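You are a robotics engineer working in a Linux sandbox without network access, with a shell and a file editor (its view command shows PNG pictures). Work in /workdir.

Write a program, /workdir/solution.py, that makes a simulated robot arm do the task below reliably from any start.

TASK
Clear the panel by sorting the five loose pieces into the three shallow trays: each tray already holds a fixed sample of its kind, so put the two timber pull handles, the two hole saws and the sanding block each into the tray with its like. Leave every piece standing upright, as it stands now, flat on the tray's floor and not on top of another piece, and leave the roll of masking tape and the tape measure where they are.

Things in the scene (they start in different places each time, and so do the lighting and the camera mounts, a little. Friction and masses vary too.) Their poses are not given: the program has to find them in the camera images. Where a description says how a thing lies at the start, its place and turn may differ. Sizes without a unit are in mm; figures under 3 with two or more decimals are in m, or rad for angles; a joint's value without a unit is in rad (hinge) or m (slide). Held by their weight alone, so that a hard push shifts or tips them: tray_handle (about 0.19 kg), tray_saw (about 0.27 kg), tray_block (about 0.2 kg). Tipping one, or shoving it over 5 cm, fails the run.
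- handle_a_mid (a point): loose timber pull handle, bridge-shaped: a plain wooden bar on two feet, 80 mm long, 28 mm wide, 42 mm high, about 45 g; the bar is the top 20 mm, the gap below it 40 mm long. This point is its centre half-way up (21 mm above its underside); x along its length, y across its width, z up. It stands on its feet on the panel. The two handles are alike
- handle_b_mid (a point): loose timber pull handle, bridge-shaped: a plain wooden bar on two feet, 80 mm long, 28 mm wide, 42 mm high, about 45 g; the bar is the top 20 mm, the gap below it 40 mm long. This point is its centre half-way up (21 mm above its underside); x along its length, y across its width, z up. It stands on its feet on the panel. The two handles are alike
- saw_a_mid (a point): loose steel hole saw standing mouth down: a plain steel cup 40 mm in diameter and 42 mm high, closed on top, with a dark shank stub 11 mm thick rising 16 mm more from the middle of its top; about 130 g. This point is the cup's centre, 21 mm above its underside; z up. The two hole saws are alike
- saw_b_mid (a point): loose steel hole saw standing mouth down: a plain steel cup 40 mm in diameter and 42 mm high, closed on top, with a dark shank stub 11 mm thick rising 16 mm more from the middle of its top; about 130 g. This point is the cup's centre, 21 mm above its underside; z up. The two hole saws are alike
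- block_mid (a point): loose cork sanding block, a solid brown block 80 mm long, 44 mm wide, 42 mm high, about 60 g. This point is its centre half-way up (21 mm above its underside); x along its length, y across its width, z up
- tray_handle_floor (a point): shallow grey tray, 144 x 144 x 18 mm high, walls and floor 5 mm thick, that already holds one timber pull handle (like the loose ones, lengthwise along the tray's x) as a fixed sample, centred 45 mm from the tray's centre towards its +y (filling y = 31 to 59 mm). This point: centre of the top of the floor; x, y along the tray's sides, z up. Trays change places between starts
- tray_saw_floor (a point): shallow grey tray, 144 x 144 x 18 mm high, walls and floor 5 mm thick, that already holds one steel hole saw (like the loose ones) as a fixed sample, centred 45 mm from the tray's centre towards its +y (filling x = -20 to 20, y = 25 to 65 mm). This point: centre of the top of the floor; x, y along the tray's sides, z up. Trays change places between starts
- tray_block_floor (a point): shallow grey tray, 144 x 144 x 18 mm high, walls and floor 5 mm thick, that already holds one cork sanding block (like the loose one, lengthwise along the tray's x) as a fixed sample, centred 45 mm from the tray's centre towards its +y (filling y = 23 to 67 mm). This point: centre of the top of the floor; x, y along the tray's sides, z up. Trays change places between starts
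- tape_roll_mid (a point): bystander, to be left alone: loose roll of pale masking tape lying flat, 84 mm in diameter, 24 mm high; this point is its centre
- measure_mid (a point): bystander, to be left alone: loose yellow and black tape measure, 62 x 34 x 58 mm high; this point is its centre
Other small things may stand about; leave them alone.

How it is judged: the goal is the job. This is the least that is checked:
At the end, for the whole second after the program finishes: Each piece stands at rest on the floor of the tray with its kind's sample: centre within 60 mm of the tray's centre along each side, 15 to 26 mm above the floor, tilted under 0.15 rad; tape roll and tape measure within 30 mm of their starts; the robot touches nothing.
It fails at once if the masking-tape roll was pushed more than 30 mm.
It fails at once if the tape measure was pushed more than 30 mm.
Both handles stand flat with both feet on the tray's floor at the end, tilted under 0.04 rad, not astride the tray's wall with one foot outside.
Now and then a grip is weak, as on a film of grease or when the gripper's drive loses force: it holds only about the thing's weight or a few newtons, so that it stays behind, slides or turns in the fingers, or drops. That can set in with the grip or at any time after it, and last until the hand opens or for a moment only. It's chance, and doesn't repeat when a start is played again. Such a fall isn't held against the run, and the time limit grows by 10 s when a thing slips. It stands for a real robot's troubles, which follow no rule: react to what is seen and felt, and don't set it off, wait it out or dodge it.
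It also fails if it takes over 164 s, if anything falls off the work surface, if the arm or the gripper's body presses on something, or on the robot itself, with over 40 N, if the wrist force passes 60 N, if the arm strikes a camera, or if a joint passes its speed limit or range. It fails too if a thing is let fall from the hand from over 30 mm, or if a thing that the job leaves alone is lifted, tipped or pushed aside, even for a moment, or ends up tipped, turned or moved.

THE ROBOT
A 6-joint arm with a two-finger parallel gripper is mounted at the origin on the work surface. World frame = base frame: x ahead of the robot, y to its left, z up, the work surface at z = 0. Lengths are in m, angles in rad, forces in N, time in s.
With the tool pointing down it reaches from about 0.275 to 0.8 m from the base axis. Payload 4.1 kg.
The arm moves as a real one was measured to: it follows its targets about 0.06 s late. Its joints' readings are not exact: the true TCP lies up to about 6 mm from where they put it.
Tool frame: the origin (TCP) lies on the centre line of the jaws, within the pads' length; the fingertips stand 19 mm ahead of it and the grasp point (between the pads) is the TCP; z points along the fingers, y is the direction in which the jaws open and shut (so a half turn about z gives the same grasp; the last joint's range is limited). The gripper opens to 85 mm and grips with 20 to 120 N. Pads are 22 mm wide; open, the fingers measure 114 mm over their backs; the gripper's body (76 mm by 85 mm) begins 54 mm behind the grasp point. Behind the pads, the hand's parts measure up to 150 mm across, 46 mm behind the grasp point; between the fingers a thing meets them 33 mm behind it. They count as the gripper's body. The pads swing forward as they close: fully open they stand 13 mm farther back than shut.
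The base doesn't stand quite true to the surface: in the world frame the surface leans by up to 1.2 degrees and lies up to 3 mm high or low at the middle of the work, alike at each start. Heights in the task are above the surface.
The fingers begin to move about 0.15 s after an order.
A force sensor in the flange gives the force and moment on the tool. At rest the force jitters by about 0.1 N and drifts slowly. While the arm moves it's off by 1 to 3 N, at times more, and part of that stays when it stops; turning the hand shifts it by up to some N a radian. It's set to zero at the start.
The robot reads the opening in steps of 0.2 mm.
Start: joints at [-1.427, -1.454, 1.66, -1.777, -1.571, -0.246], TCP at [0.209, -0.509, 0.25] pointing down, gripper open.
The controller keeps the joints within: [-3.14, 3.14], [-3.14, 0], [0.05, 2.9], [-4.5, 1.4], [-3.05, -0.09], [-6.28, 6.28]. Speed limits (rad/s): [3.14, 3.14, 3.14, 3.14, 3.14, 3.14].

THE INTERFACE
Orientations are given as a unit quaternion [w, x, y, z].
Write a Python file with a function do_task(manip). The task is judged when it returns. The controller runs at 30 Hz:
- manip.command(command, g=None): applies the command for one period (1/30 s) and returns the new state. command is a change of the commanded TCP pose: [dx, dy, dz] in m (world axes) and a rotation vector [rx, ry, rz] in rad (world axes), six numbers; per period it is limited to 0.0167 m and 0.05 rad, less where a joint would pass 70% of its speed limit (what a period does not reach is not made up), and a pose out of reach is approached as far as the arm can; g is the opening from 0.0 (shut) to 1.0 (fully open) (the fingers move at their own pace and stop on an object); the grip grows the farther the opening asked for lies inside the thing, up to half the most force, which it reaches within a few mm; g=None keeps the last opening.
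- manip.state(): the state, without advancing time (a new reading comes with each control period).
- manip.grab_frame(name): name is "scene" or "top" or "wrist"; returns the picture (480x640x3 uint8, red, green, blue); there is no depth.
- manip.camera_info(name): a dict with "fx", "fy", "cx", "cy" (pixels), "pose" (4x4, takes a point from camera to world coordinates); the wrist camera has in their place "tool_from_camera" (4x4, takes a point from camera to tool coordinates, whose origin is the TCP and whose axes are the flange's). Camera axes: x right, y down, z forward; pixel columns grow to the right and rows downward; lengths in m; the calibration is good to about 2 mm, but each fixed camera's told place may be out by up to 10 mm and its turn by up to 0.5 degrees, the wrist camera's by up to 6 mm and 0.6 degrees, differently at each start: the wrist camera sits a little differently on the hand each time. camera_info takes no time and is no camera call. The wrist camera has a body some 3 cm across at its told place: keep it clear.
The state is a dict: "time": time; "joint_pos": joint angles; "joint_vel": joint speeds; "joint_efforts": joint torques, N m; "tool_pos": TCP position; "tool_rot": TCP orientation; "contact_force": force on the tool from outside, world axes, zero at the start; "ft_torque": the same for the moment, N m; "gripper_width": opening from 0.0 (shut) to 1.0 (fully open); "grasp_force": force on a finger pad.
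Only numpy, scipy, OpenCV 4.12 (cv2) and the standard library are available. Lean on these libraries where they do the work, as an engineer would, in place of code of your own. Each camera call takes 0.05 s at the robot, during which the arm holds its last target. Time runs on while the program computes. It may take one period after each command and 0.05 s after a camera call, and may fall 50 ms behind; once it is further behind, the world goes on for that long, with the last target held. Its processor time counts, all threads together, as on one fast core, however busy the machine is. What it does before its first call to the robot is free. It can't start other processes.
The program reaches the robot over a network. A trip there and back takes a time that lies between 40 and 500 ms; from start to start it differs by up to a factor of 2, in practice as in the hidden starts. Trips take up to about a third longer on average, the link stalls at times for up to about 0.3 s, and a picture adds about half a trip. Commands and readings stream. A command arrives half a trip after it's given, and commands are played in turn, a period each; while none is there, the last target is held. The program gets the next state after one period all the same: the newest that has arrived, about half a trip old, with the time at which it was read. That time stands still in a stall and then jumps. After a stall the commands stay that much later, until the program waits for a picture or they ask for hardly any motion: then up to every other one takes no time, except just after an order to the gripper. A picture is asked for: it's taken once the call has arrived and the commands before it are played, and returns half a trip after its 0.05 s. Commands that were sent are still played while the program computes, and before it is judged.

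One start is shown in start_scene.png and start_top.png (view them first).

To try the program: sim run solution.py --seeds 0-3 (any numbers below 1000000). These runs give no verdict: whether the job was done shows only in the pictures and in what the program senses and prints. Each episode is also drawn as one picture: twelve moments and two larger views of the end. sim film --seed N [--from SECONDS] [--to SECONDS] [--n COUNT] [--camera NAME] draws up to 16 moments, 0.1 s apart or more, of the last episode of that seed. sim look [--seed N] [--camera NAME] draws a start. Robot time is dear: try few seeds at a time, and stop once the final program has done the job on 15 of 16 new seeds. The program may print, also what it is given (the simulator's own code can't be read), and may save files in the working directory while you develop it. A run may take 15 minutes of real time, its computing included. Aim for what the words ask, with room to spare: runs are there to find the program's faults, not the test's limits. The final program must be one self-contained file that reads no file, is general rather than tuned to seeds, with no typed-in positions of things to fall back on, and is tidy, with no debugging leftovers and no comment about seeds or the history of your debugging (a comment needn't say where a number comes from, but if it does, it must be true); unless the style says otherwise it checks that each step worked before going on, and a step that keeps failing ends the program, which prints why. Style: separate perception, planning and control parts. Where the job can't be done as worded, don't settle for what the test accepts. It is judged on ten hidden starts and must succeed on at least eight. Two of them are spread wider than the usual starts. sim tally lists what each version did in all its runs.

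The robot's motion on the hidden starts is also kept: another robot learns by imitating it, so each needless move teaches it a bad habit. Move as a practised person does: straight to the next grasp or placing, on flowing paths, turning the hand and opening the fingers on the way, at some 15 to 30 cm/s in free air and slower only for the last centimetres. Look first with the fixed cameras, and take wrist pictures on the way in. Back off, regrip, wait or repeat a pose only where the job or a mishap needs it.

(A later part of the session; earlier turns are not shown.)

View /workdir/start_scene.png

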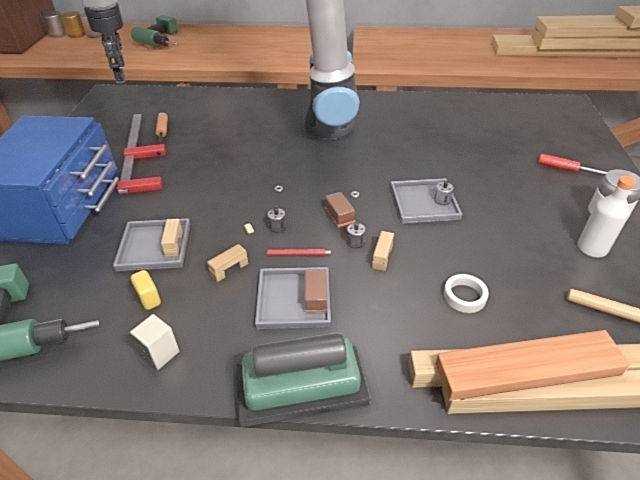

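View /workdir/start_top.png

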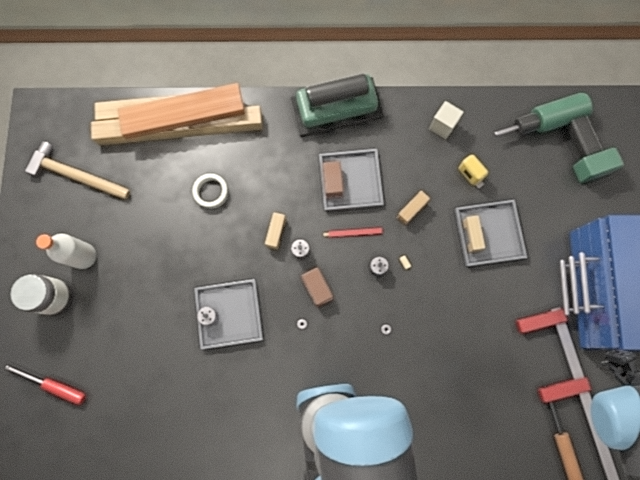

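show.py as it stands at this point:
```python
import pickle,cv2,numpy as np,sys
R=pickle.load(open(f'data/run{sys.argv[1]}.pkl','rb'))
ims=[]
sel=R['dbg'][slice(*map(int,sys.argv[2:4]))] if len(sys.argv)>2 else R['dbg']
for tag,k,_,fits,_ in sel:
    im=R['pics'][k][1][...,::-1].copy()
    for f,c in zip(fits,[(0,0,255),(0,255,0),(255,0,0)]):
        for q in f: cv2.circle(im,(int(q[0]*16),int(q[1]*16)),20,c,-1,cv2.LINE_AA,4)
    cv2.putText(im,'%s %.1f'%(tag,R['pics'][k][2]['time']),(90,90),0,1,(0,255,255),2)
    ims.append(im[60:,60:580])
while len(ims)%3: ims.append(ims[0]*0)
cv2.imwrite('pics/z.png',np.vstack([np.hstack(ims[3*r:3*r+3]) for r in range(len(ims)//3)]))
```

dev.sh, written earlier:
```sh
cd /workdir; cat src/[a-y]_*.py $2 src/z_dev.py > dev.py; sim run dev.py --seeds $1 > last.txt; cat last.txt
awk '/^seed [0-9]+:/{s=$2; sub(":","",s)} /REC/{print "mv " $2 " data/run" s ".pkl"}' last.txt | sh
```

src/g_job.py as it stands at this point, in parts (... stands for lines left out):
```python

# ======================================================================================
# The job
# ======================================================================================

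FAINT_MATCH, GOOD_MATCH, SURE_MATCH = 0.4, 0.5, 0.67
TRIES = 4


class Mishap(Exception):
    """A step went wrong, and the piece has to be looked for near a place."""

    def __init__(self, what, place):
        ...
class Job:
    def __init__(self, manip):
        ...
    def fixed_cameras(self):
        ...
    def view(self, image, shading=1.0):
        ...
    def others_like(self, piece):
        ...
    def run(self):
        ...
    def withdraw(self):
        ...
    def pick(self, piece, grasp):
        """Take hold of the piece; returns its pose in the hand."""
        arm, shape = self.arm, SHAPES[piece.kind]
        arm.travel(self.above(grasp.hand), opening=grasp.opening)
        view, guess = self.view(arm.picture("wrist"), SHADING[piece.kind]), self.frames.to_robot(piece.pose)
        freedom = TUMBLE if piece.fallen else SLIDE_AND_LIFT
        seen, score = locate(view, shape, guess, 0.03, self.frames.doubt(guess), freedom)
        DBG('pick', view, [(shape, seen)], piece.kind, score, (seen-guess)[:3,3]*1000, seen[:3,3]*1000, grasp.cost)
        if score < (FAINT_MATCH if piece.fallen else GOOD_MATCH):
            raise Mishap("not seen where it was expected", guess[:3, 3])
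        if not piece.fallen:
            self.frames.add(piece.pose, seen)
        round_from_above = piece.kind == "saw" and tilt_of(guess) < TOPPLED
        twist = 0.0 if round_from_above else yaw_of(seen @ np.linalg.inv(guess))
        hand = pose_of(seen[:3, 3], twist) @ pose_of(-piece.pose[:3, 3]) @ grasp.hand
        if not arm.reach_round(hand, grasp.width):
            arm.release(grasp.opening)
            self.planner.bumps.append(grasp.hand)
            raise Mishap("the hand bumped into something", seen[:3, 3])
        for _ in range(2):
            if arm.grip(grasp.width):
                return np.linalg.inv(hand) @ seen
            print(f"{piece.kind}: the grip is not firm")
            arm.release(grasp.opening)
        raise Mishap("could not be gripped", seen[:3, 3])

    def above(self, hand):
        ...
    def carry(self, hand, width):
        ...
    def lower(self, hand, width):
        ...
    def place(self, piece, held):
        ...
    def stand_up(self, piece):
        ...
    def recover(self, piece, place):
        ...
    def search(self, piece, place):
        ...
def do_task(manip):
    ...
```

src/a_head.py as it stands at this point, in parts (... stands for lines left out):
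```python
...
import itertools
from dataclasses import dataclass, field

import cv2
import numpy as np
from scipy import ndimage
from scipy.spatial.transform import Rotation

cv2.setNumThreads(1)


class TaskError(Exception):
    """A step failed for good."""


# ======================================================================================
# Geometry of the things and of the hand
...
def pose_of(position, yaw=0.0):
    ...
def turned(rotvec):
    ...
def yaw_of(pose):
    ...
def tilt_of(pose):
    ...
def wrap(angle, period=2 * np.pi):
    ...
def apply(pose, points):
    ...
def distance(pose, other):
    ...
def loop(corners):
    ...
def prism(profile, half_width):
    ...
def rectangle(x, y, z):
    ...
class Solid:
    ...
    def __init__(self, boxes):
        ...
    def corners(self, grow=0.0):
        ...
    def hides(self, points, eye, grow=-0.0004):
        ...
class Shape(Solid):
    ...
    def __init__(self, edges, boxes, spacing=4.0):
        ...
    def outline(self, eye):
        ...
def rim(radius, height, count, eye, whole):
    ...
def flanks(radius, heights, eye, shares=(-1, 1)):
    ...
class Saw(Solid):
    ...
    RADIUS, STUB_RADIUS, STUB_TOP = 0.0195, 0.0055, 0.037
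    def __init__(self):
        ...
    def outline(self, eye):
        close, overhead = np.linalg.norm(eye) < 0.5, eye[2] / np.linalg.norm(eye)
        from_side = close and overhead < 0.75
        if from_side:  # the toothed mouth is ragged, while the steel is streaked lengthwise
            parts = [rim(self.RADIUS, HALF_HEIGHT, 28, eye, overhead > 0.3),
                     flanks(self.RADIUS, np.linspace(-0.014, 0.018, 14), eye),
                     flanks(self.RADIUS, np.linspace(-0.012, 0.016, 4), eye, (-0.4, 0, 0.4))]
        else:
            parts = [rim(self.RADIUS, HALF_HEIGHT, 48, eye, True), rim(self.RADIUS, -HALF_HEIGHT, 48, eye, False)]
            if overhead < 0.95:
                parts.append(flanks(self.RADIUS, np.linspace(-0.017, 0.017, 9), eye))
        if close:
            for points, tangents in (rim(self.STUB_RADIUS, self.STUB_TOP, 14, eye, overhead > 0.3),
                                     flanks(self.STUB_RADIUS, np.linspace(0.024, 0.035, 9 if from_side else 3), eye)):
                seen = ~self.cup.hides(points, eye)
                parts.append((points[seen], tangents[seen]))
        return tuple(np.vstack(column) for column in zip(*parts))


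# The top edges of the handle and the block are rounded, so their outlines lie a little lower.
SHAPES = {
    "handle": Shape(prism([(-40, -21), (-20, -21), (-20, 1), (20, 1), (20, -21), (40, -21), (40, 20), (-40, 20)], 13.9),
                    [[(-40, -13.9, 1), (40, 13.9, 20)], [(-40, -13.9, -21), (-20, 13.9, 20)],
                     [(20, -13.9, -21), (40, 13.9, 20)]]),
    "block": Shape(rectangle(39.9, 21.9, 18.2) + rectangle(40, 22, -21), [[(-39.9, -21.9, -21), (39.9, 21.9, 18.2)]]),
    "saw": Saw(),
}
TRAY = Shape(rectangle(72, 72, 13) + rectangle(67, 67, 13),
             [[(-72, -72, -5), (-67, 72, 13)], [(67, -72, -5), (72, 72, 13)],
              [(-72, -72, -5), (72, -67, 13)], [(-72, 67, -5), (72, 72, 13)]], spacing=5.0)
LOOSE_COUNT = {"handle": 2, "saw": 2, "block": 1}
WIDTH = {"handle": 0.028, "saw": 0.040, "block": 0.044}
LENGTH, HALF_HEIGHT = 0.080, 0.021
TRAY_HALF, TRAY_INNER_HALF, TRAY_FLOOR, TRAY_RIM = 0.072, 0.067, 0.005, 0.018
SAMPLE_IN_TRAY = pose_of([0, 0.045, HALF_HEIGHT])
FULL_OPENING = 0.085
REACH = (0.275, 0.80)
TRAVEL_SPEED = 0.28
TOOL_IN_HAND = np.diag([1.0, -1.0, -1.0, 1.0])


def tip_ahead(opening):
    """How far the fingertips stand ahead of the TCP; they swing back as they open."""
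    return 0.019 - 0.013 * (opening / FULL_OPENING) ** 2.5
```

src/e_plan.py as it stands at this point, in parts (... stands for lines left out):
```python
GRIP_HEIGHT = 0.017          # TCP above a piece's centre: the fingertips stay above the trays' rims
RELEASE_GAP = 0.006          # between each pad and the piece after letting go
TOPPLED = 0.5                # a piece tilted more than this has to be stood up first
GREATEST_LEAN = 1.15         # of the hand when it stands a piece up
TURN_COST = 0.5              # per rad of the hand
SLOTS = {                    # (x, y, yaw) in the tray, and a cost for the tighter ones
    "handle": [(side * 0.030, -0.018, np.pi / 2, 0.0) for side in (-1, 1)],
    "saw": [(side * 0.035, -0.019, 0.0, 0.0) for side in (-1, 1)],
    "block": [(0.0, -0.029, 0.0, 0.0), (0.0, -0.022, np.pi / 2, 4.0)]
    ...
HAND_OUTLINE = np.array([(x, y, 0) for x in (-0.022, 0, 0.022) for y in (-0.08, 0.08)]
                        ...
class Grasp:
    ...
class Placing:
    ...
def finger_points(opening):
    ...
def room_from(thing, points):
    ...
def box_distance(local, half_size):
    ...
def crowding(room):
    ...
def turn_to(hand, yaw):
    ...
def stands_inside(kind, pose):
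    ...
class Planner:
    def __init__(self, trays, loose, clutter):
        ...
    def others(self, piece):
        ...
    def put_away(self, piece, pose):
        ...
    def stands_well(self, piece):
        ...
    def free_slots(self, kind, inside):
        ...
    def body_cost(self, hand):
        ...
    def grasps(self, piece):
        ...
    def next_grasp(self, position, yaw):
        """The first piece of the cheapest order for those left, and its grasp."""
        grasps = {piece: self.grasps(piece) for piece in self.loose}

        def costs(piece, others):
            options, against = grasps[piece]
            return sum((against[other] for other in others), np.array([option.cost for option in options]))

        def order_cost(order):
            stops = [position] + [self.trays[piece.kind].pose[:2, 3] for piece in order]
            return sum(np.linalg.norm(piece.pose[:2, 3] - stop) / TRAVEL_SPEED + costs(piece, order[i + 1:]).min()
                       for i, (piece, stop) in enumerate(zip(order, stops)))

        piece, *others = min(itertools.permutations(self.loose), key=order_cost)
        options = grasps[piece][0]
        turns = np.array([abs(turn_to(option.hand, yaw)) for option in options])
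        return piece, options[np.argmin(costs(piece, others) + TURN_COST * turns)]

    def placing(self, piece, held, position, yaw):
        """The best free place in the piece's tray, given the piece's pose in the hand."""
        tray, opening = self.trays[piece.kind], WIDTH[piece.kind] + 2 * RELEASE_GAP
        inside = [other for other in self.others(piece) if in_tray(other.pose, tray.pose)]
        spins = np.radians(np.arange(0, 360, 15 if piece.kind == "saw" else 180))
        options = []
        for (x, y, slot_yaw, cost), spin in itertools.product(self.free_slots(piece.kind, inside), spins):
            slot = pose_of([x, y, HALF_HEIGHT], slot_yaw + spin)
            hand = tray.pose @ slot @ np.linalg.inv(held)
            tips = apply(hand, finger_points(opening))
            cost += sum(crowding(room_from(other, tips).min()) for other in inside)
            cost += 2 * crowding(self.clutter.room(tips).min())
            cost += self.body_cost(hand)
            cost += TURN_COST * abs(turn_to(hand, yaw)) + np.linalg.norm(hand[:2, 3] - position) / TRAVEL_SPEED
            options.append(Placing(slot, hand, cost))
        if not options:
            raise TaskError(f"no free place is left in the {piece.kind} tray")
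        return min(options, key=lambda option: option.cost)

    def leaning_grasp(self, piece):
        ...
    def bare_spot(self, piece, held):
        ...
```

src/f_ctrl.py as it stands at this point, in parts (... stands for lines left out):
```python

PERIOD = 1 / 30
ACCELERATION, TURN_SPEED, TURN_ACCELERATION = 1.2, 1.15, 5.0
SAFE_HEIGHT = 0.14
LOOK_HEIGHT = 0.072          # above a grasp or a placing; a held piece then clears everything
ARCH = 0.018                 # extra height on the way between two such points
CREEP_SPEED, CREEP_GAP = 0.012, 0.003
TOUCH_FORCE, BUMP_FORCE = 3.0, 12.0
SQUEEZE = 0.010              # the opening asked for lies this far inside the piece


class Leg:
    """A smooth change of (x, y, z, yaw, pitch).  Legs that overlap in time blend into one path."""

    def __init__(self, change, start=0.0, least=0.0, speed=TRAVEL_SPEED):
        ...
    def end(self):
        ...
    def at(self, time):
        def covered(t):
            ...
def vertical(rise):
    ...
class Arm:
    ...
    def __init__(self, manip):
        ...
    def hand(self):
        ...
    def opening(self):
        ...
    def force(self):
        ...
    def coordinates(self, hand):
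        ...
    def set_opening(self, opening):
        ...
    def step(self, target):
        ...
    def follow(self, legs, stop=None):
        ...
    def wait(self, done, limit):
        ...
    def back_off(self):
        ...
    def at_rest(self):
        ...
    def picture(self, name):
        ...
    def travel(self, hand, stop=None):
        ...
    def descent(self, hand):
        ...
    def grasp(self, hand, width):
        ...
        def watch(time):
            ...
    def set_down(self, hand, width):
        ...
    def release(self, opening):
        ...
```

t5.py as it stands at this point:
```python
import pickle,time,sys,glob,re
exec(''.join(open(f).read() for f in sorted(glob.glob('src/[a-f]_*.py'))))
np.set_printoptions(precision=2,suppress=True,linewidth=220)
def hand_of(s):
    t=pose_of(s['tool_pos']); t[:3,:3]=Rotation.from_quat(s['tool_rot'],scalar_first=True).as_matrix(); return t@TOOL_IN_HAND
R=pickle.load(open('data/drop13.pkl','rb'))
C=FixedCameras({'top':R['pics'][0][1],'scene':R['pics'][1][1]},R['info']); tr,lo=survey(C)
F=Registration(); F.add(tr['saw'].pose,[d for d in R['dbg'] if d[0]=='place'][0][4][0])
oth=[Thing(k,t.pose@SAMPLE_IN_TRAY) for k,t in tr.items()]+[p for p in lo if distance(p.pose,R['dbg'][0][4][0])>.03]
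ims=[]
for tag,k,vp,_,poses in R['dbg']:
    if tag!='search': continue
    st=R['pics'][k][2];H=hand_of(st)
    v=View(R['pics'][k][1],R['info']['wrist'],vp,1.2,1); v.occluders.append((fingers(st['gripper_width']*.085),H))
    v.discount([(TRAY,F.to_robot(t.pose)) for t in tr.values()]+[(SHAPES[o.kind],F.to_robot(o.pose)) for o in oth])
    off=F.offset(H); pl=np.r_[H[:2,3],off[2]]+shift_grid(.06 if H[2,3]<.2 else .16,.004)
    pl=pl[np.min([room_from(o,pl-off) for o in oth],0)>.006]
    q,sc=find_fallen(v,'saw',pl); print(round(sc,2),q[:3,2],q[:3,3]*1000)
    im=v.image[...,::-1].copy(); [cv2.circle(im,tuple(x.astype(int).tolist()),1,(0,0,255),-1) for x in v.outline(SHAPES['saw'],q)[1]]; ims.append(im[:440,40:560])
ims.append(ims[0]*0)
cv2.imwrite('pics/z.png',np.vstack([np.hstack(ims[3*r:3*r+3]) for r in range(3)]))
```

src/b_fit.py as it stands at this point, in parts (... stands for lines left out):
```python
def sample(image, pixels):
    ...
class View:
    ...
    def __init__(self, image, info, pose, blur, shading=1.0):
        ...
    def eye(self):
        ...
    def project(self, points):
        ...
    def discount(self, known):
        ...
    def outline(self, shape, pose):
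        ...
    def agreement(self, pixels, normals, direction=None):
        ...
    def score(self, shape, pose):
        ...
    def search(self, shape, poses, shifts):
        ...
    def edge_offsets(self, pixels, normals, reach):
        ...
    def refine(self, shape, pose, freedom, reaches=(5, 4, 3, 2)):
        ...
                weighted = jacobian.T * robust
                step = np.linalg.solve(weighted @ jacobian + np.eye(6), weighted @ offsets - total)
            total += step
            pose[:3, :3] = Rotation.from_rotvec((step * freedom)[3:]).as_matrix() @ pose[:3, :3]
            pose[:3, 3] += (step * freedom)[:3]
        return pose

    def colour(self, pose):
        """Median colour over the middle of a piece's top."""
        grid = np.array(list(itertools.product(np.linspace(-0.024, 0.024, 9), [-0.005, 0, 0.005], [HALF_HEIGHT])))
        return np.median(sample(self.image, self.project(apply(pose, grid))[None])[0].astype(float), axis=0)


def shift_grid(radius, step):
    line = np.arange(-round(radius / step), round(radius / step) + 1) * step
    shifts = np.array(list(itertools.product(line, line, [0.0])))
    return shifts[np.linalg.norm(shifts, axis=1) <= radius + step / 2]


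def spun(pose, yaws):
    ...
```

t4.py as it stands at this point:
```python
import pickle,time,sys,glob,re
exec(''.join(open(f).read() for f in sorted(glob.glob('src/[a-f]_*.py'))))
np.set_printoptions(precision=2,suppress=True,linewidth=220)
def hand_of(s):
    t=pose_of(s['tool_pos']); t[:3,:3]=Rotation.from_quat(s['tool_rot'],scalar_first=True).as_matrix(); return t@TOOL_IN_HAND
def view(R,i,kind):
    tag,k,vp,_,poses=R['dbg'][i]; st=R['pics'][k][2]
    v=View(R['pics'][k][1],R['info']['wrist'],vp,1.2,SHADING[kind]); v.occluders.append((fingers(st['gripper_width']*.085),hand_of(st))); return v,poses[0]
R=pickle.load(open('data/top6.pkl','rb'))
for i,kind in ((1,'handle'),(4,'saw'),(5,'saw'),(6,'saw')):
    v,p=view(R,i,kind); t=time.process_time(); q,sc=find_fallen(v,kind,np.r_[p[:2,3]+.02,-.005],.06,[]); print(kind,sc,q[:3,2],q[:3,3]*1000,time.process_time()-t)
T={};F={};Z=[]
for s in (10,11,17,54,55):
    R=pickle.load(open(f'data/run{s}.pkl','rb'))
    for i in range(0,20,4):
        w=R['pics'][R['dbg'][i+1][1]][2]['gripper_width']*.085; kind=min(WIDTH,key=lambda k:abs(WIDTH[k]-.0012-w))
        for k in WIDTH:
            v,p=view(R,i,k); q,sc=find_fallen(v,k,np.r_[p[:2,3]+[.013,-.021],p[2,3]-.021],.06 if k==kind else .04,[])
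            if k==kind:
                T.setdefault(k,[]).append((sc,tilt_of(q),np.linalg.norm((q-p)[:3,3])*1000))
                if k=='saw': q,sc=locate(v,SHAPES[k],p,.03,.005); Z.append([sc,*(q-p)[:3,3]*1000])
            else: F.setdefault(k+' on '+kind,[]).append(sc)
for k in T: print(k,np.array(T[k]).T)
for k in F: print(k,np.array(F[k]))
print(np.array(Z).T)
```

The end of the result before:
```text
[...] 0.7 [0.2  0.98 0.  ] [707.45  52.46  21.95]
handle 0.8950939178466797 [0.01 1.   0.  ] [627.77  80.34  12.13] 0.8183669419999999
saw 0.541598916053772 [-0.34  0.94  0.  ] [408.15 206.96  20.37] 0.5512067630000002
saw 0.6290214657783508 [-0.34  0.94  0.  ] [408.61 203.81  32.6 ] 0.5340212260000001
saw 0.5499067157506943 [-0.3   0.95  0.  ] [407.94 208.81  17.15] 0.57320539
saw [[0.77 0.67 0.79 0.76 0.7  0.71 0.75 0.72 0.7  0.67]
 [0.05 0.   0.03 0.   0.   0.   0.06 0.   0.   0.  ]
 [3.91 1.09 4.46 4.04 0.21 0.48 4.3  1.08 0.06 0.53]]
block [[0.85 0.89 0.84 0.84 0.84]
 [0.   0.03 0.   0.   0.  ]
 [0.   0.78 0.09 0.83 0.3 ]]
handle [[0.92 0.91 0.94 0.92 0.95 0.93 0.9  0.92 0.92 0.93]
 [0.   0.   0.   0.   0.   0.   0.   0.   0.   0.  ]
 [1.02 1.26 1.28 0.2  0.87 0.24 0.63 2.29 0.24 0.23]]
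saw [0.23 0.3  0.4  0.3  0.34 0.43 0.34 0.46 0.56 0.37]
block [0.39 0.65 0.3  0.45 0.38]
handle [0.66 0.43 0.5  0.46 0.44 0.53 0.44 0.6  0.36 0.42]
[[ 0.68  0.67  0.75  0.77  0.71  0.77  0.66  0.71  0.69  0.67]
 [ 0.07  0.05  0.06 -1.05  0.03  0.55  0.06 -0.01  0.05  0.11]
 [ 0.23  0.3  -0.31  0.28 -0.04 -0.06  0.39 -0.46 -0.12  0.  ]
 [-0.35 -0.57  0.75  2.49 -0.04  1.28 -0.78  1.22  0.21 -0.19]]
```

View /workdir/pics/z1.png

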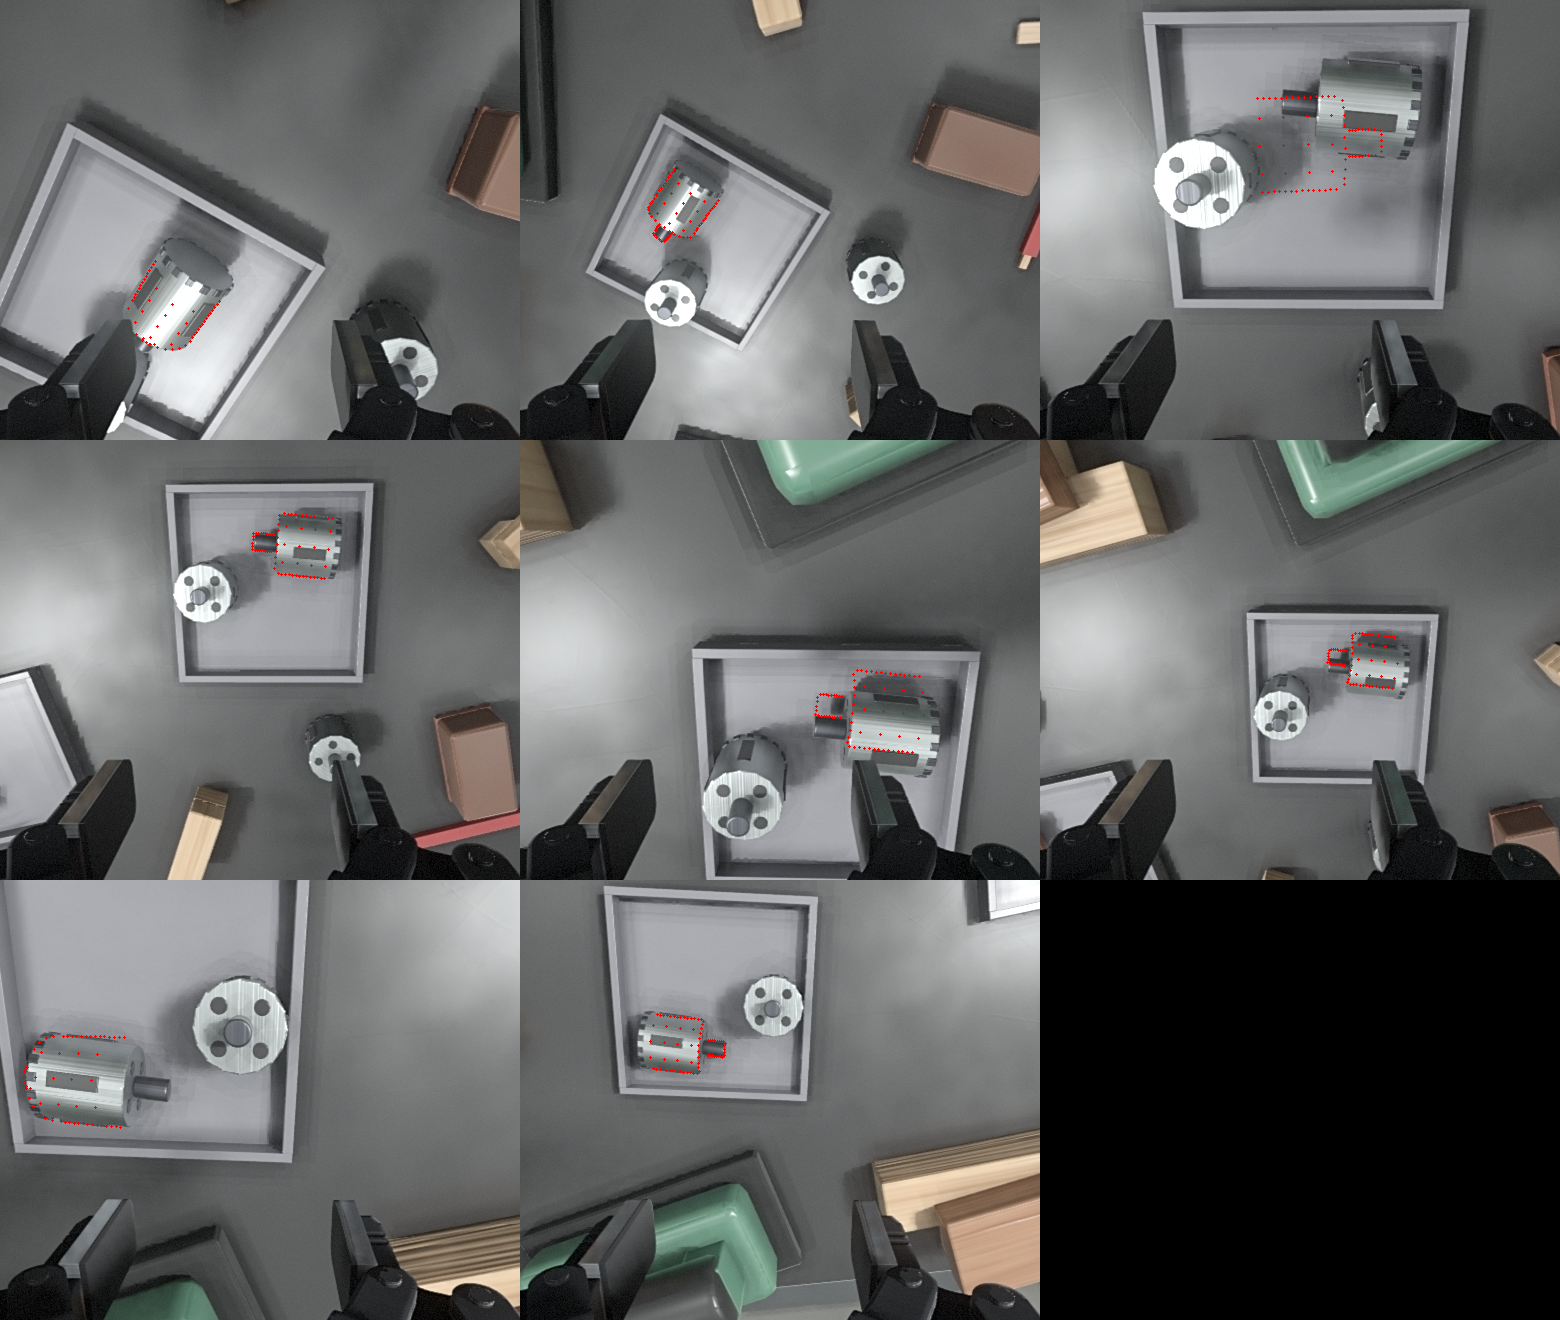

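```bash
cd /workdir; python3 - <<'E'
p='/workdir/src/d_wrist.py';s=open(p).read()
s=s.replace("for (rest, yaw_range), lift in itertools.product(RESTS[kind], (0.003, 0.020)):","for rest, yaw_range in RESTS[kind]:")
s=s.replace("centre + [0, 0, lift]","centre + [0, 0, TRAY_FLOOR / 2]").replace("settle(rough, [(0, 0, 0)], SLIDE_AND_LIFT)","settle(rough, SLIDE)")
s=s.replace('''    def settle(pose, leans, freedom):
        starts = [start for lean in leans for start in spun(pose @ turned(lean), [-0.08, 0, 0.08])]
        pose = view.refine(shape, view.search(shape, starts, shift_grid(0.006, 0.0015)), freedom, (6, 4, 3, 2))
''','''    def settle(pose, freedom):
        pose = view.search(shape, spun(pose, [-0.08, 0, 0.08]), shift_grid(0.009, 0.0015))
        pose = view.refine(shape, pose, freedom, (6, 4, 3, 2))
''')
a=s.index("    leans = [(0, 0, 0)]");b=s.index("    # A lean has")
s=s[:a]+'''    leans = [turned(size * np.array(axis)) for size in (-0.35, -0.18, 0.18, 0.35) for axis in ((1, 0, 0), (0, 1, 0))]
    leaning = max((settle(pose_of([0, 0, 0.006]) @ pose @ lean, TUMBLE) for pose, _, _ in fits[:2] for lean in leans),
                  key=lambda fit: fit[1])
'''+s[b:]
open(p,'w').write(s)
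p='/workdir/src/g_job.py';s=open(p).read()
s=s.replace("0.4, 0.5, 0.67","0.4, 0.5, 0.63")
open(p,'w').write(s)
E
cat > xs.sh <<'E'
python3 - <<F
import pickle
R=pickle.load(open('/workdir/data/run$1.pkl','rb')); R['dbg']=[d for d in R['dbg'] if d[0] in $2][:15]; pickle.dump(R,open('/workdir/data/runx.pkl','wb'))
F
python3 show.py x
E
sh dev.sh 13 drop.py | grep -vE " (held|place) "; sh xs.sh 13 "('search','after')"
```

View /workdir/pics/z.png

```text
seed 13: ran (71.68 s, 3.24 s of it while the program computed)
  peaks (forces smoothed over 0.04 s; joint_speed as a share of its limit): {'wrist_N': 58.59, 'joint_speed': 0.7}
  printed:
      2.5 pick saw 0.69 [-7.33 -1.19  0.72] [ 384.41 -184.69   21.72] 0.0
    saw: TEST drop
      7.9 search 0.29 [686.51  77.57  19.89] 1.57
      9.5 search 0.53 [723.16  64.52  19.89] 1.57
     12.2 pick saw 0.6 [ 0.94 -3.08 -0.69] [724.04  61.45  19.13] 0.0
     20.8 pick saw 0.72 [-0.37  1.48 -3.07] [407.16 278.88  15.35] 0.0
     25.4 after 1.54 0.76 [-0.61  1.87 -0.69]
     26.6 pick saw 0.73 [ 1.61 -3.22 -2.05] [548.82  52.86  16.5 ] 0.01
    saw: slipped out of the hand
     29.3 search 0.72 [548.84  50.93  20.35] 0.0
     29.8 pick saw 0.78 [-0.34  0.12 -2.48] [548.4   51.15  17.83] 0.03
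     33.7 after 0.03 0.69 [-1.22  2.4  -2.72]
     35.1 pick handle 0.88 [ 1.35 -3.52  0.65] [ 704.87 -115.61   19.97] 0.0
    handle: TEST drop
     40.5 search 0.72 [ 544.63 -375.83   36.27] 0.2
     41.0 pick handle 0.9 [-0.04 -0.08  0.34] [ 544.51 -375.85   36.58] 0.39
     44.5 after 0.35 0.87 [ 0.17  0.21 -0.64]
     46.4 pick block 0.81 [-0.14 -2.13 -0.93] [518.55 -61.49  18.76] 0.0
    block: TEST drop
     51.7 search 0.63 [567.   313.49  18.04] 0.19
     52.2 pick block 0.59 [-1.29 17.96  3.02] [565.57 331.55  21.05] 0.57
    block: the hand bumped into something
     53.7 search 0.69 [571.93 330.4   17.65] 0.2
     54.2 pick block 0.81 [ 0.01  0.1  -6.87] [571.81 330.6   10.77] 4.74
     57.8 after -1.19 0.72 [-6.86 -1.22 -6.29]
     59.3 pick handle 0.93 [-3.22 -2.55 -0.48] [477.2  178.99  15.58] 0.0
    handle: TEST drop
     65.7 search 0.74 [ 483.33 -371.77   33.  ] 0.11
     66.3 pick handle 0.85 [-0.1   0.02  0.55] [ 483.11 -371.63   33.53] 0.82
     69.6 after 4.43 0.92 [ 0.34 -0.86  0.58]
    REC /workdir/data/r_821803.pkl
seed 13 drawn, picture: /workdir/pics/film_109_13.png
1 run
```

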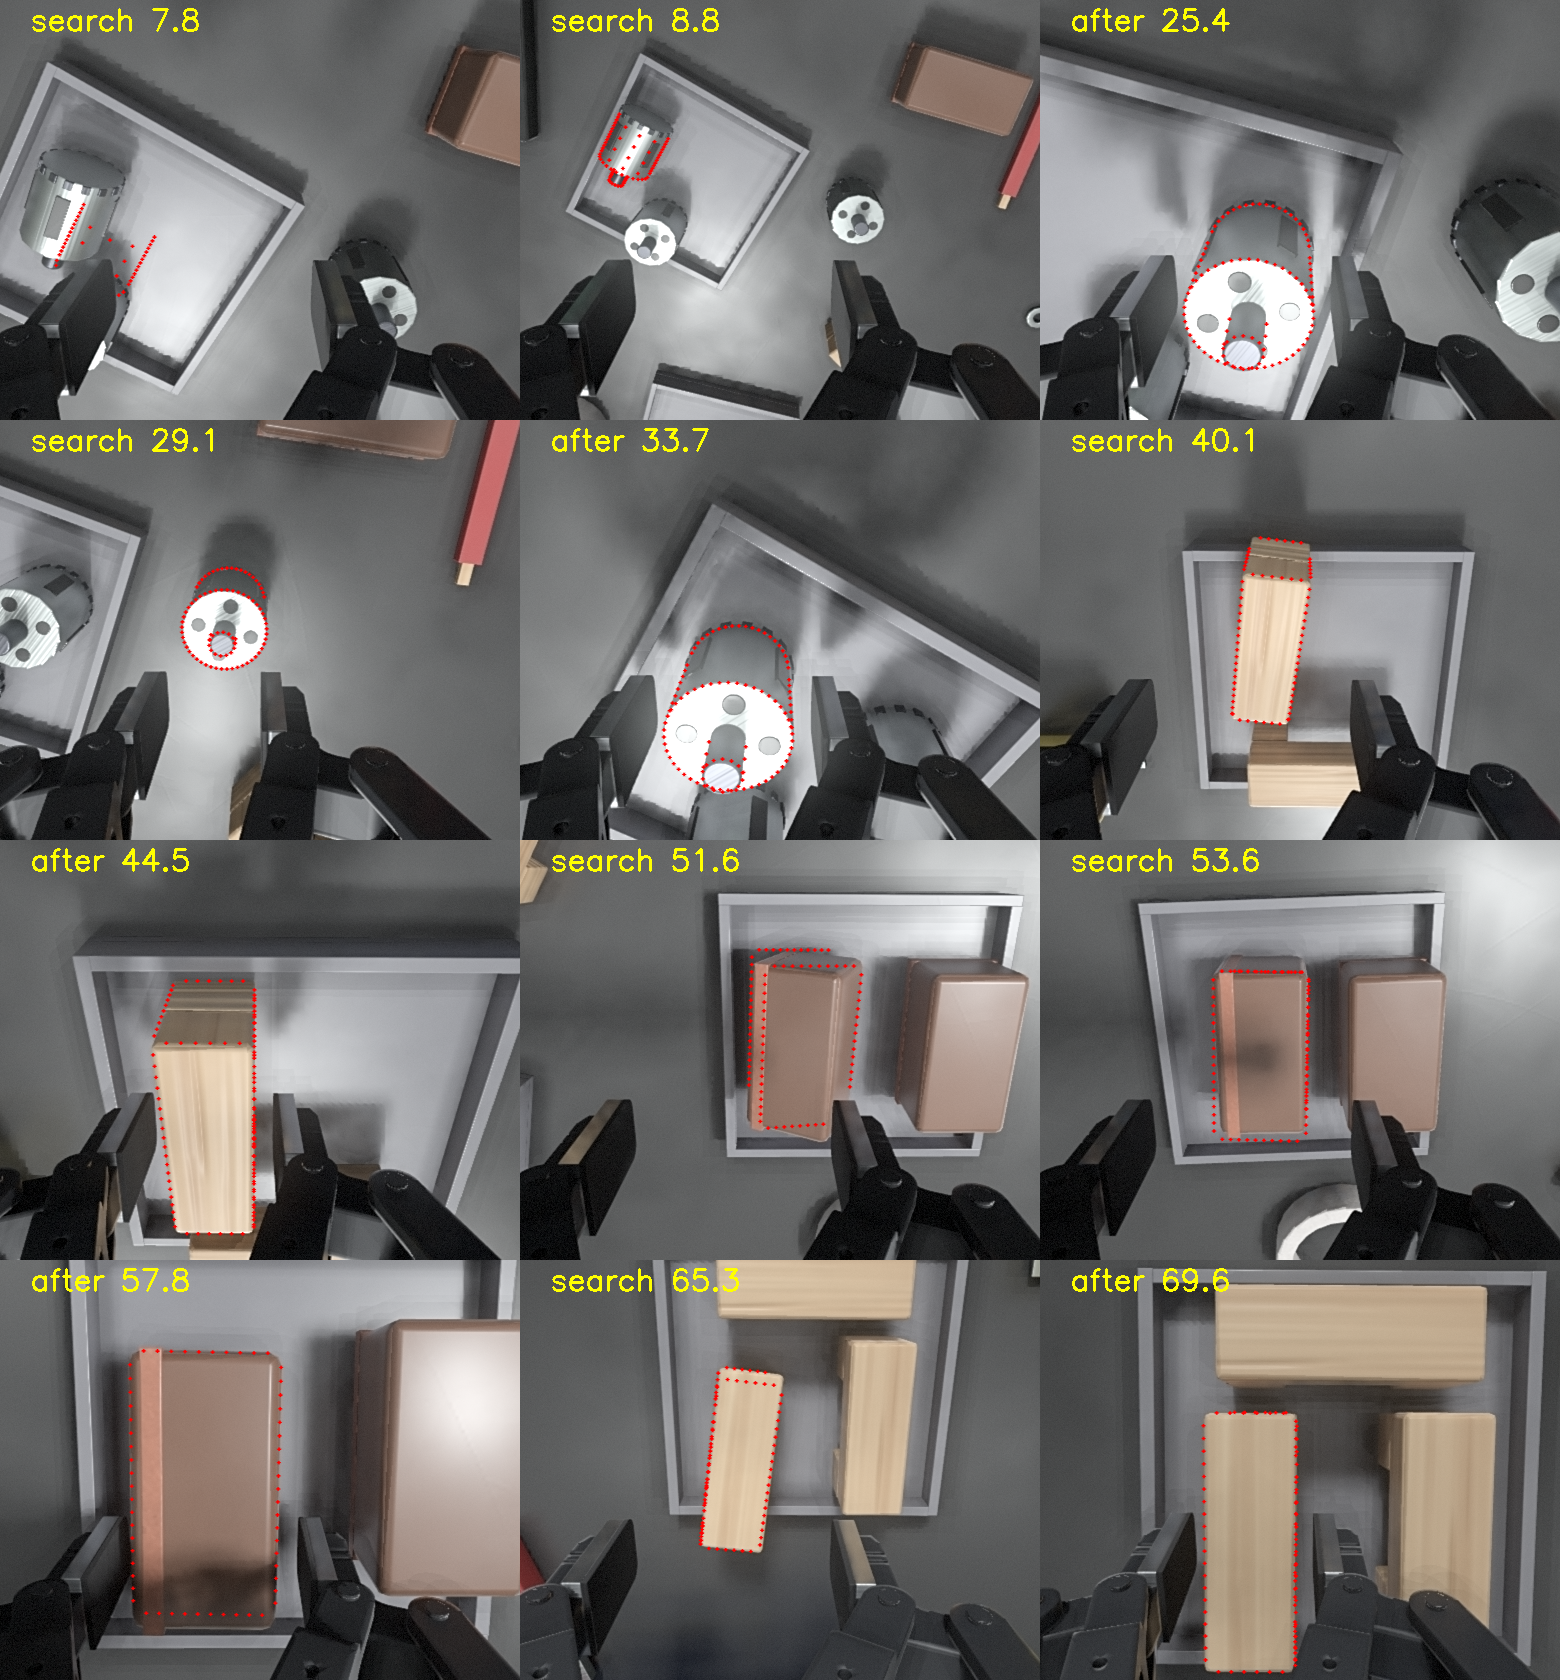

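```bash
cd /workdir; cp data/run13.pkl data/drop13b.pkl; python3 - <<'E'
p='/workdir/src/a_head.py';s=open(p).read()
a=s.index("# The top edges");b=s.index("TRAY = Shape")
s=s[:a]+'''class Block(Solid):
    """A rounded box.  From the side, the strip of sandpaper shows which way is down."""

    def __init__(self):
        super().__init__([[(-40, -22, -21), (40, 22, 21)]])
        self.from_above = Shape(rectangle(39.9, 21.9, 18.2) + rectangle(40, 22, -21),
                                [[(-39.9, -21.9, -21), (39.9, 21.9, 18.2)]])
        strips = [((-38, y, -15), (38, y, -15)) for y in (-22, 22)]
        self.from_side = Shape(prism([(-40, -21), (40, -21), (40, 21), (-40, 21)], 20) + 2 * strips,
                               [[(-40, -20, -21), (40, 20, 21)]])

    def outline(self, eye):
        side_on = np.linalg.norm(eye) < CLOSE_BY and abs(eye[1]) > 0.9 * eye[2]
        return (self.from_side if side_on else self.from_above).outline(eye)


# The handle's top edges are rounded, so its outline lies a little below its top.
HANDLE = Shape(prism([(-40, -21), (-20, -21), (-20, 1), (20, 1), (20, -21), (40, -21), (40, 20), (-40, 20)], 13.9),
               [[(-40, -13.9, 1), (40, 13.9, 20)], [(-40, -13.9, -21), (-20, 13.9, 20)],
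                [(20, -13.9, -21), (40, 13.9, 20)]])
SHAPES = {"handle": HANDLE, "block": Block(), "saw": Saw()}
'''+s[b:]
s=s.replace("np.linalg.norm(eye) < 0.5,","np.linalg.norm(eye) < CLOSE_BY,")
# constants first
a=s.index("LOOSE_COUNT");b=s.index("def tip_ahead")
c=s[a:b].replace("SAMPLE_IN_TRAY = pose_of([0, 0.045, HALF_HEIGHT])\n","").rstrip()+"\nCLOSE_BY = 0.5               # only the wrist camera comes nearer to a thing than this\n"
s=s[:a]+"SAMPLE_IN_TRAY = pose_of([0, 0.045, HALF_HEIGHT])\n\n\n"+s[b:]
s=s.replace("cv2.setNumThreads(1)\n","cv2.setNumThreads(1)\n\n"+c)
open(p,'w').write(s)
p='/workdir/src/d_wrist.py';s=open(p).read()
s=s.replace('''    "block": [(pose_of([0, 0, 0.021]), 180)],''','''    "block": [(pose_of([0, 0, 0.021]), 180), (pose_of([0, 0, 0.022]) @ turned([np.pi / 2, 0, 0]), 360)],''')
open(p,'w').write(s)
p='/workdir/src/e_plan.py';s=open(p).read()
s=s.replace("key=order_cost)","key=lambda order: (not order[0].fallen, order_cost(order)))")
s=s.replace("            cost += self.body_cost(hand)\n","            cost += self.body_cost(hand) + 0.1 * crowding(self.clutter.room(apply(hand, HAND_OUTLINE)).min())\n")
open(p,'w').write(s)
p='/workdir/src/f_ctrl.py';s=open(p).read()
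s=s.replace('''    def reach_round(self, hand, width):
        """Go down round a piece, closing on arrival; returns False on bumping into something."""
        legs, free = self.descent(hand), self.force
''','''    def reach_round(self, hand, width, wary):
        """Go down round a piece, closing on arrival; returns False on bumping into something."""
        legs, free = self.descent(pose_of([0, 0, WARY_WAY * wary]) @ hand), self.force
        if wary:
            legs.append(Leg(vertical(-WARY_WAY), start=legs[-1].end - 0.1, speed=WARY_SPEED))
''').replace("TOUCH_FORCE, BUMP","WARY_WAY, WARY_SPEED = 0.026, 0.02\nTOUCH_FORCE, BUMP")
open(p,'w').write(s)
p='/workdir/src/g_job.py';s=open(p).read()
s=s.replace("arm.reach_round(hand, grasp.width)","arm.reach_round(hand, grasp.width, wary=askew)")
s=s.replace('''        if not piece.fallen:
            self.frames''','''        if piece.fallen and distance(seen, guess) > 0.012:
            raise Mishap("has moved again", seen[:3, 3])
        if not piece.fallen:
            self.frames''')
s=s.replace("        round_from_above =","        askew = tilt_of(seen) > 0.1 or grasp.cost > 3\n        round_from_above =")
open(p,'w').write(s)
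E
sed -e "s/drop13.pkl/drop13b.pkl/" -e "s/F.add(tr\['saw'\].pose,.*/[F.add(tr[k].pose,[d for d in R['dbg'] if d[0]=='place' and distance(d[4][0],tr[k].pose)<.05][0][4][0]) for k in tr]/" -e "s/+\[p for p in lo if.*//" -e "s/if tag!='search'/if tag!='search' or not 50<R['pics'][k][2]['time']<56/" -e "s/1.2,1)/1.2,.25)/" -e "s/find_fallen(v,'saw'/find_fallen(v,'block'/" -e "s/v.outline(SHAPES\['saw'\]/v.outline(SHAPES['block']/" -e "s/for r in range(3)/for r in range(1)/" t5.py > t6.py; python3 t6.py; cp pics/z.png pics/z1.png; python3 t4.py | grep -A2 "^block"; sh dev.sh 13 drop.py | grep -vE " (held|place) "; sh xs.sh 13 "('search','after')"
```

View /workdir/pics/z.png

```text
0.54 [-0.08  1.    0.  ] [568.05 310.58  18.43]
0.64 [-0.2  -0.02  0.98] [571.93 329.94  17.85]
block [[0.83 0.8  0.79 0.83 0.83]
 [0.   0.   0.   0.   0.  ]
 [2.54 2.74 2.58 2.53 2.55]]
--
block [0.39 0.77 0.33 0.39 0.38]
handle [0.67 0.36 0.56 0.39 0.5  0.37 0.48 0.61 0.49 0.33]
[[ 0.68  0.67  0.75  0.77  0.71  0.77  0.66  0.71  0.69  0.67]
seed 13: ran (71.18 s, 4.33 s of it while the program computed)
  peaks (forces smoothed over 0.04 s; joint_speed as a share of its limit): {'wrist_N': 12.66, 'joint_speed': 0.7}
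  printed:
      2.5 pick saw 0.7 [-7.3  -1.21  0.8 ] [ 384.43 -184.71   21.8 ] 0.0
    saw: TEST drop
      7.9 search 0.42 [693.58  70.48  23.63] 1.75
      9.5 search 0.55 [723.04  63.8   19.93] 1.57
     12.3 pick saw 0.59 [ 0.94 -2.35  0.74] [723.92  61.47  20.6 ] 0.0
     22.3 pick saw 0.74 [-0.22 -0.07 -2.49] [407.33 277.29  15.97] 0.0
     26.9 after 2.16 0.73 [-0.76  2.33 -0.59]
     28.0 pick saw 0.69 [ 0.93 -2.78 -2.27] [548.8   52.9   16.26] 0.01
    saw: slipped out of the hand
     30.9 search 0.69 [548.51  50.58  20.25] 0.0
     31.4 pick saw 0.75 [ 0.04  0.32 -2.17] [548.47  50.98  18.04] 0.02
     35.5 after -1.02 0.72 [-0.84  1.5  -2.06]
     37.0 pick handle 0.88 [ 0.34 -3.15  0.58] [ 704.89 -115.91   20.01] 0.0
    handle: TEST drop
     42.3 search 0.72 [ 544.61 -375.94   36.34] 0.2
     42.9 pick handle 0.9 [-0.04 -0.15  0.58] [ 544.5  -376.04   36.89] 0.4
     47.5 after 0.75 0.88 [ 0.15  0.35 -0.6 ]
     49.6 pick block 0.81 [-0.49 -1.89 -0.81] [518.57 -61.48  18.84] 0.0
    block: TEST drop
     55.0 search 0.53 [567.93 313.89  17.82] 1.57
     56.9 search 0.74 [564.32 331.86  16.82] 0.0
     57.9 pick handle 0.94 [-2.46 -2.38 -0.4 ] [477.35 179.02  15.57] 0.0
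    handle: TEST drop
     63.9 search 0.75 [ 483.31 -371.76   33.01] 0.11
     64.7 pick handle 0.85 [-0.09  0.06  0.69] [ 483.14 -371.61   33.68] 0.79
     69.1 after 4.43 0.92 [ 0.31 -0.8   0.62]
    REC /workdir/data/r_821803.pkl
seed 13 drawn, picture: /workdir/pics/film_110_13.png
1 run
```

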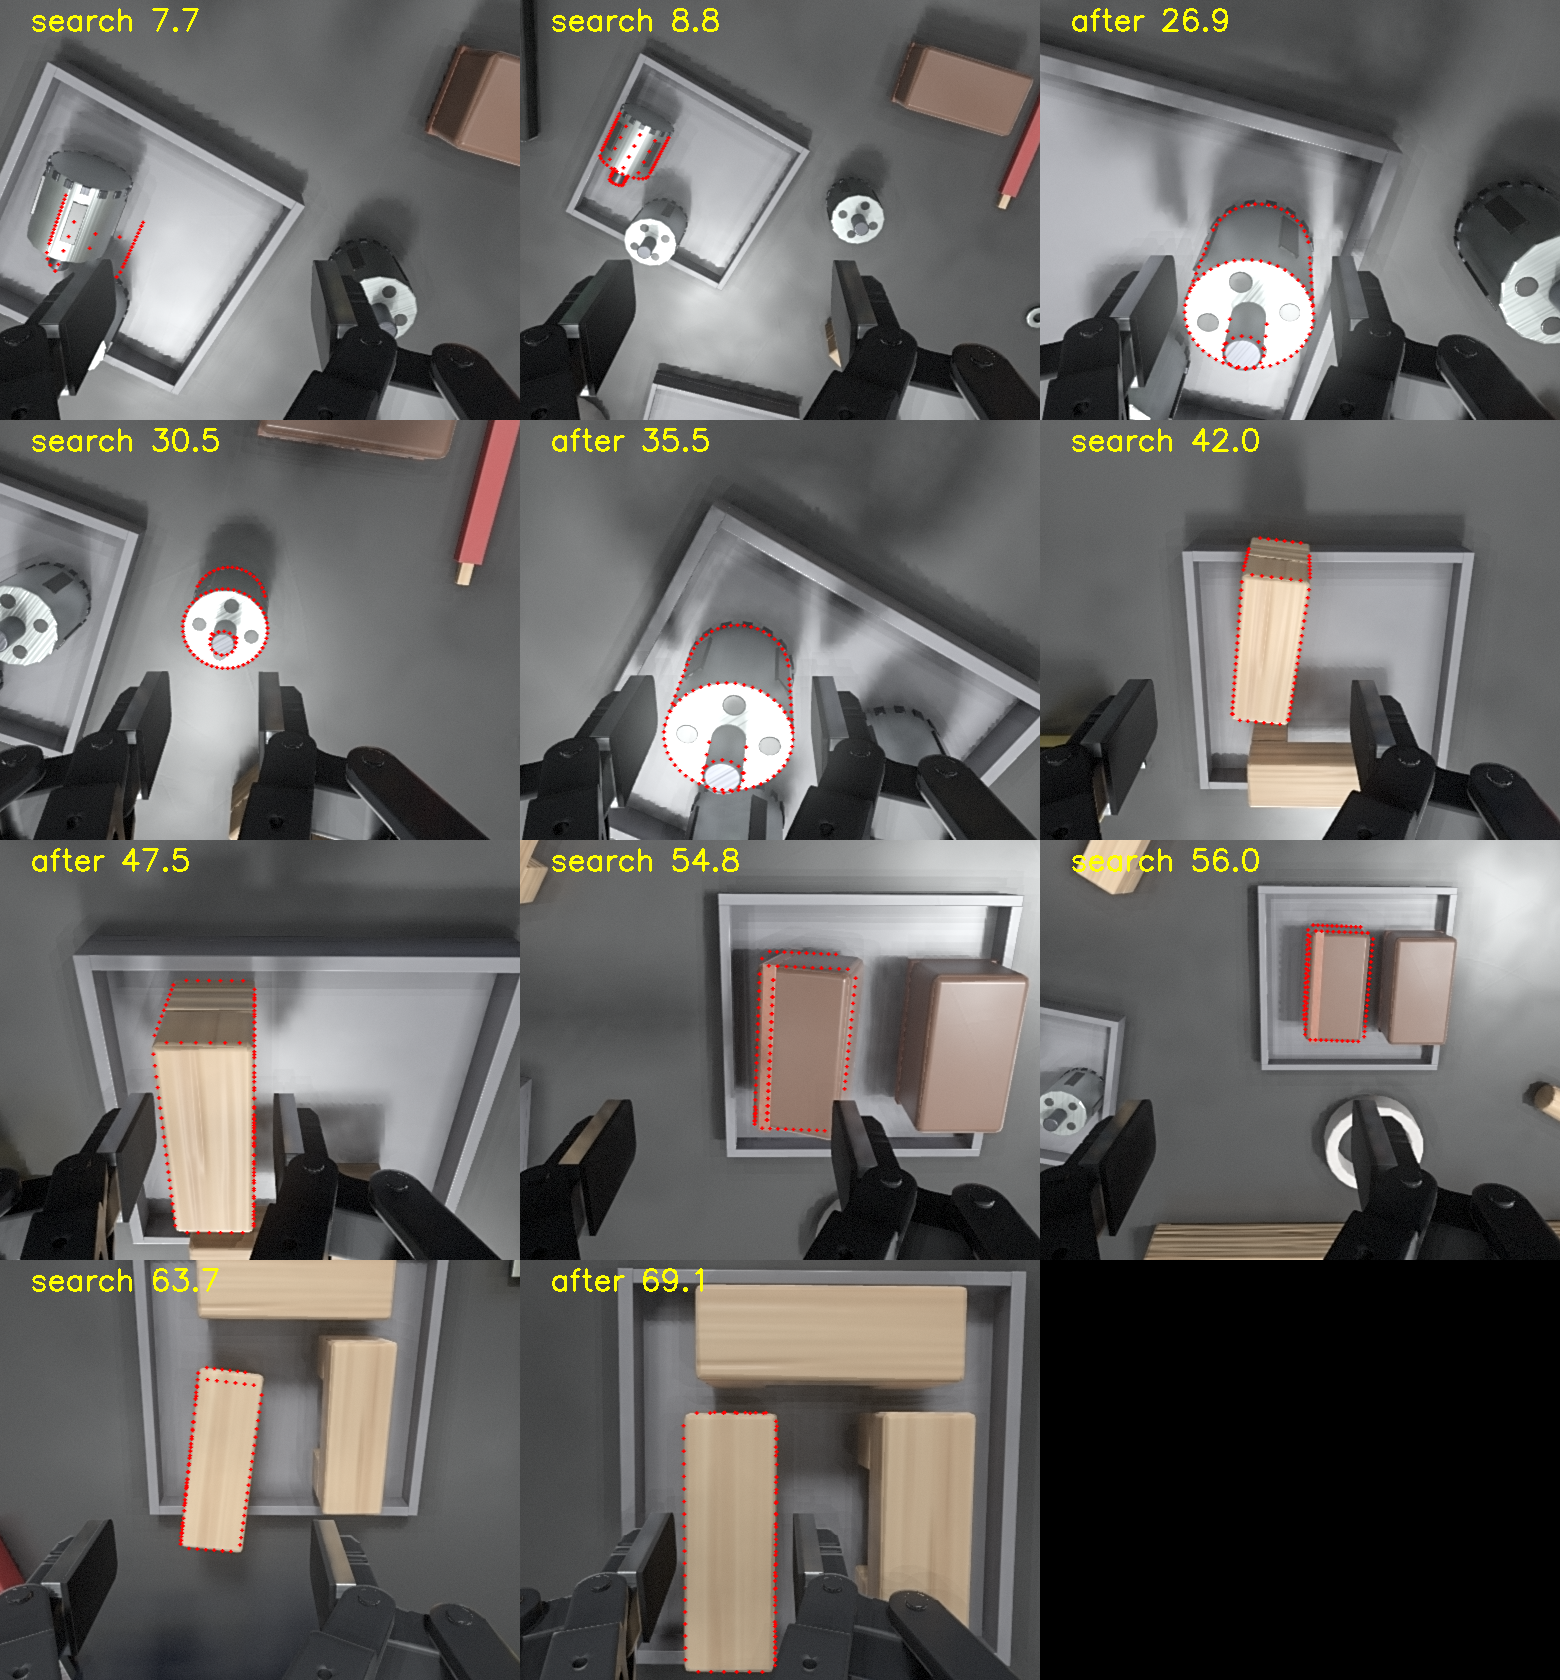

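```bash
cd /workdir; cp data/run13.pkl data/drop13c.pkl; python3 - <<'E'
p='/workdir/src/a_head.py';s=open(p).read()
s=s.replace('''        strips = [((-38, y, -15), (38, y, -15)) for y in (-22, 22)]
''','').replace(" + 2 * strips","").replace("A rounded box.  From the side, the strip of sandpaper shows which way is down.","A box with rounded edges, whose outline therefore depends on where it is seen from.")
open(p,'w').write(s)
p='/workdir/src/b_fit.py';s=open(p).read()
a=s.index("    def colour(");b=s.index("def shift_grid")
s=s[:a]+'''    def colour(self, pose, lanes=(-0.005, 0, 0.005)):
        """Median colour of a piece's top, along lanes at these distances from its middle."""
        points = np.array(list(itertools.product(np.linspace(-0.024, 0.024, 9), lanes, [HALF_HEIGHT])))
        return np.median(sample(self.image, self.project(apply(pose, points))[None])[0].astype(float), axis=0)


'''+s[b:]
open(p,'w').write(s)
p='/workdir/src/d_wrist.py';s=open(p).read()
s=s.replace(", (pose_of([0, 0, 0.022]) @ turned([np.pi / 2, 0, 0]), 360)],","],")
s=s.replace('''    return (leaning if leaning[1] > flat[1] + 0.07 and leaning[1] * leaning[2] > flat[1] * flat[2] else flat)[:2]
''','''    pose, score, _ = leaning if leaning[1] > flat[1] + 0.07 and leaning[1] * leaning[2] > flat[1] * flat[2] else flat
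    return (sandpaper_down(view, pose) if kind == "block" else pose), score
''')
s=s.replace('''def find_fallen(''','''def sandpaper_down(view, pose):
    """The block looks much the same on its side, but for the redder strip of sandpaper along one edge."""
    def redness(lanes):
        return view.colour(pose, lanes) @ [1, 0, -1]

    lane = max(np.arange(-0.021, 0.0211, 0.002), key=lambda y: redness([y]))
    print('strip', lane, redness([lane]) / redness([-0.006, 0, 0.006]))
    if abs(lane) > 0.010 and redness([lane]) > 1.3 * redness([-0.006, 0, 0.006]):
        return pose @ turned([np.sign(lane) * np.pi / 2, 0, 0])
    return pose


def find_fallen(''')
open(p,'w').write(s)
E
python3 t6.py; sed -i 's/drop13b/drop13c/;s/<56/<57/' t6.py; python3 t6.py; cat > t7.py <<'E'
exec(open('t4.py').read().split("ims=[]")[0])
for s in (4,5,7,8,9,10,11,17,44,54,55):
    R=pickle.load(open(f'data/run{s}.pkl','rb'))
    for i,d in enumerate(R['dbg']):
        if d[0]=='pick' and abs(R['pics'][R['dbg'][i+1][1]][2]['gripper_width']*85-43)<1.5: sandpaper_down(*view(R,i,'block'))
E
python3 t7.py
```

```text
strip -0.021 1.236842105263158
0.63 [0.01 0.19 0.98] [566.68 313.46  18.06]
strip -0.013000000000000008 1.6944444444444444
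0.64 [-0.06  1.    0.01] [571.93 329.94  17.85]
strip 0.016999999999999963 1.7894736842105263
0.7 [-0.08  1.   -0.03] [570.6  314.32  26.76]
strip -0.015000000000000006 2.0303030303030303
0.74 [-0.08  1.    0.  ] [564.19 331.83  17.52]
strip -0.019000000000000003 1.0555555555555556
strip -0.019000000000000003 1.2647058823529411
strip -0.015000000000000006 1.125
strip -0.019000000000000003 1.1081081081081081
strip -0.019000000000000003 1.4230769230769231
strip 0.016999999999999963 1.0769230769230769
strip 0.018999999999999965 1.1162790697674418
strip -0.019000000000000003 1.7272727272727273
strip -0.015000000000000006 1.0
strip 0.016999999999999963 1.0810810810810811
strip 0.018999999999999965 1.0930232558139534
```

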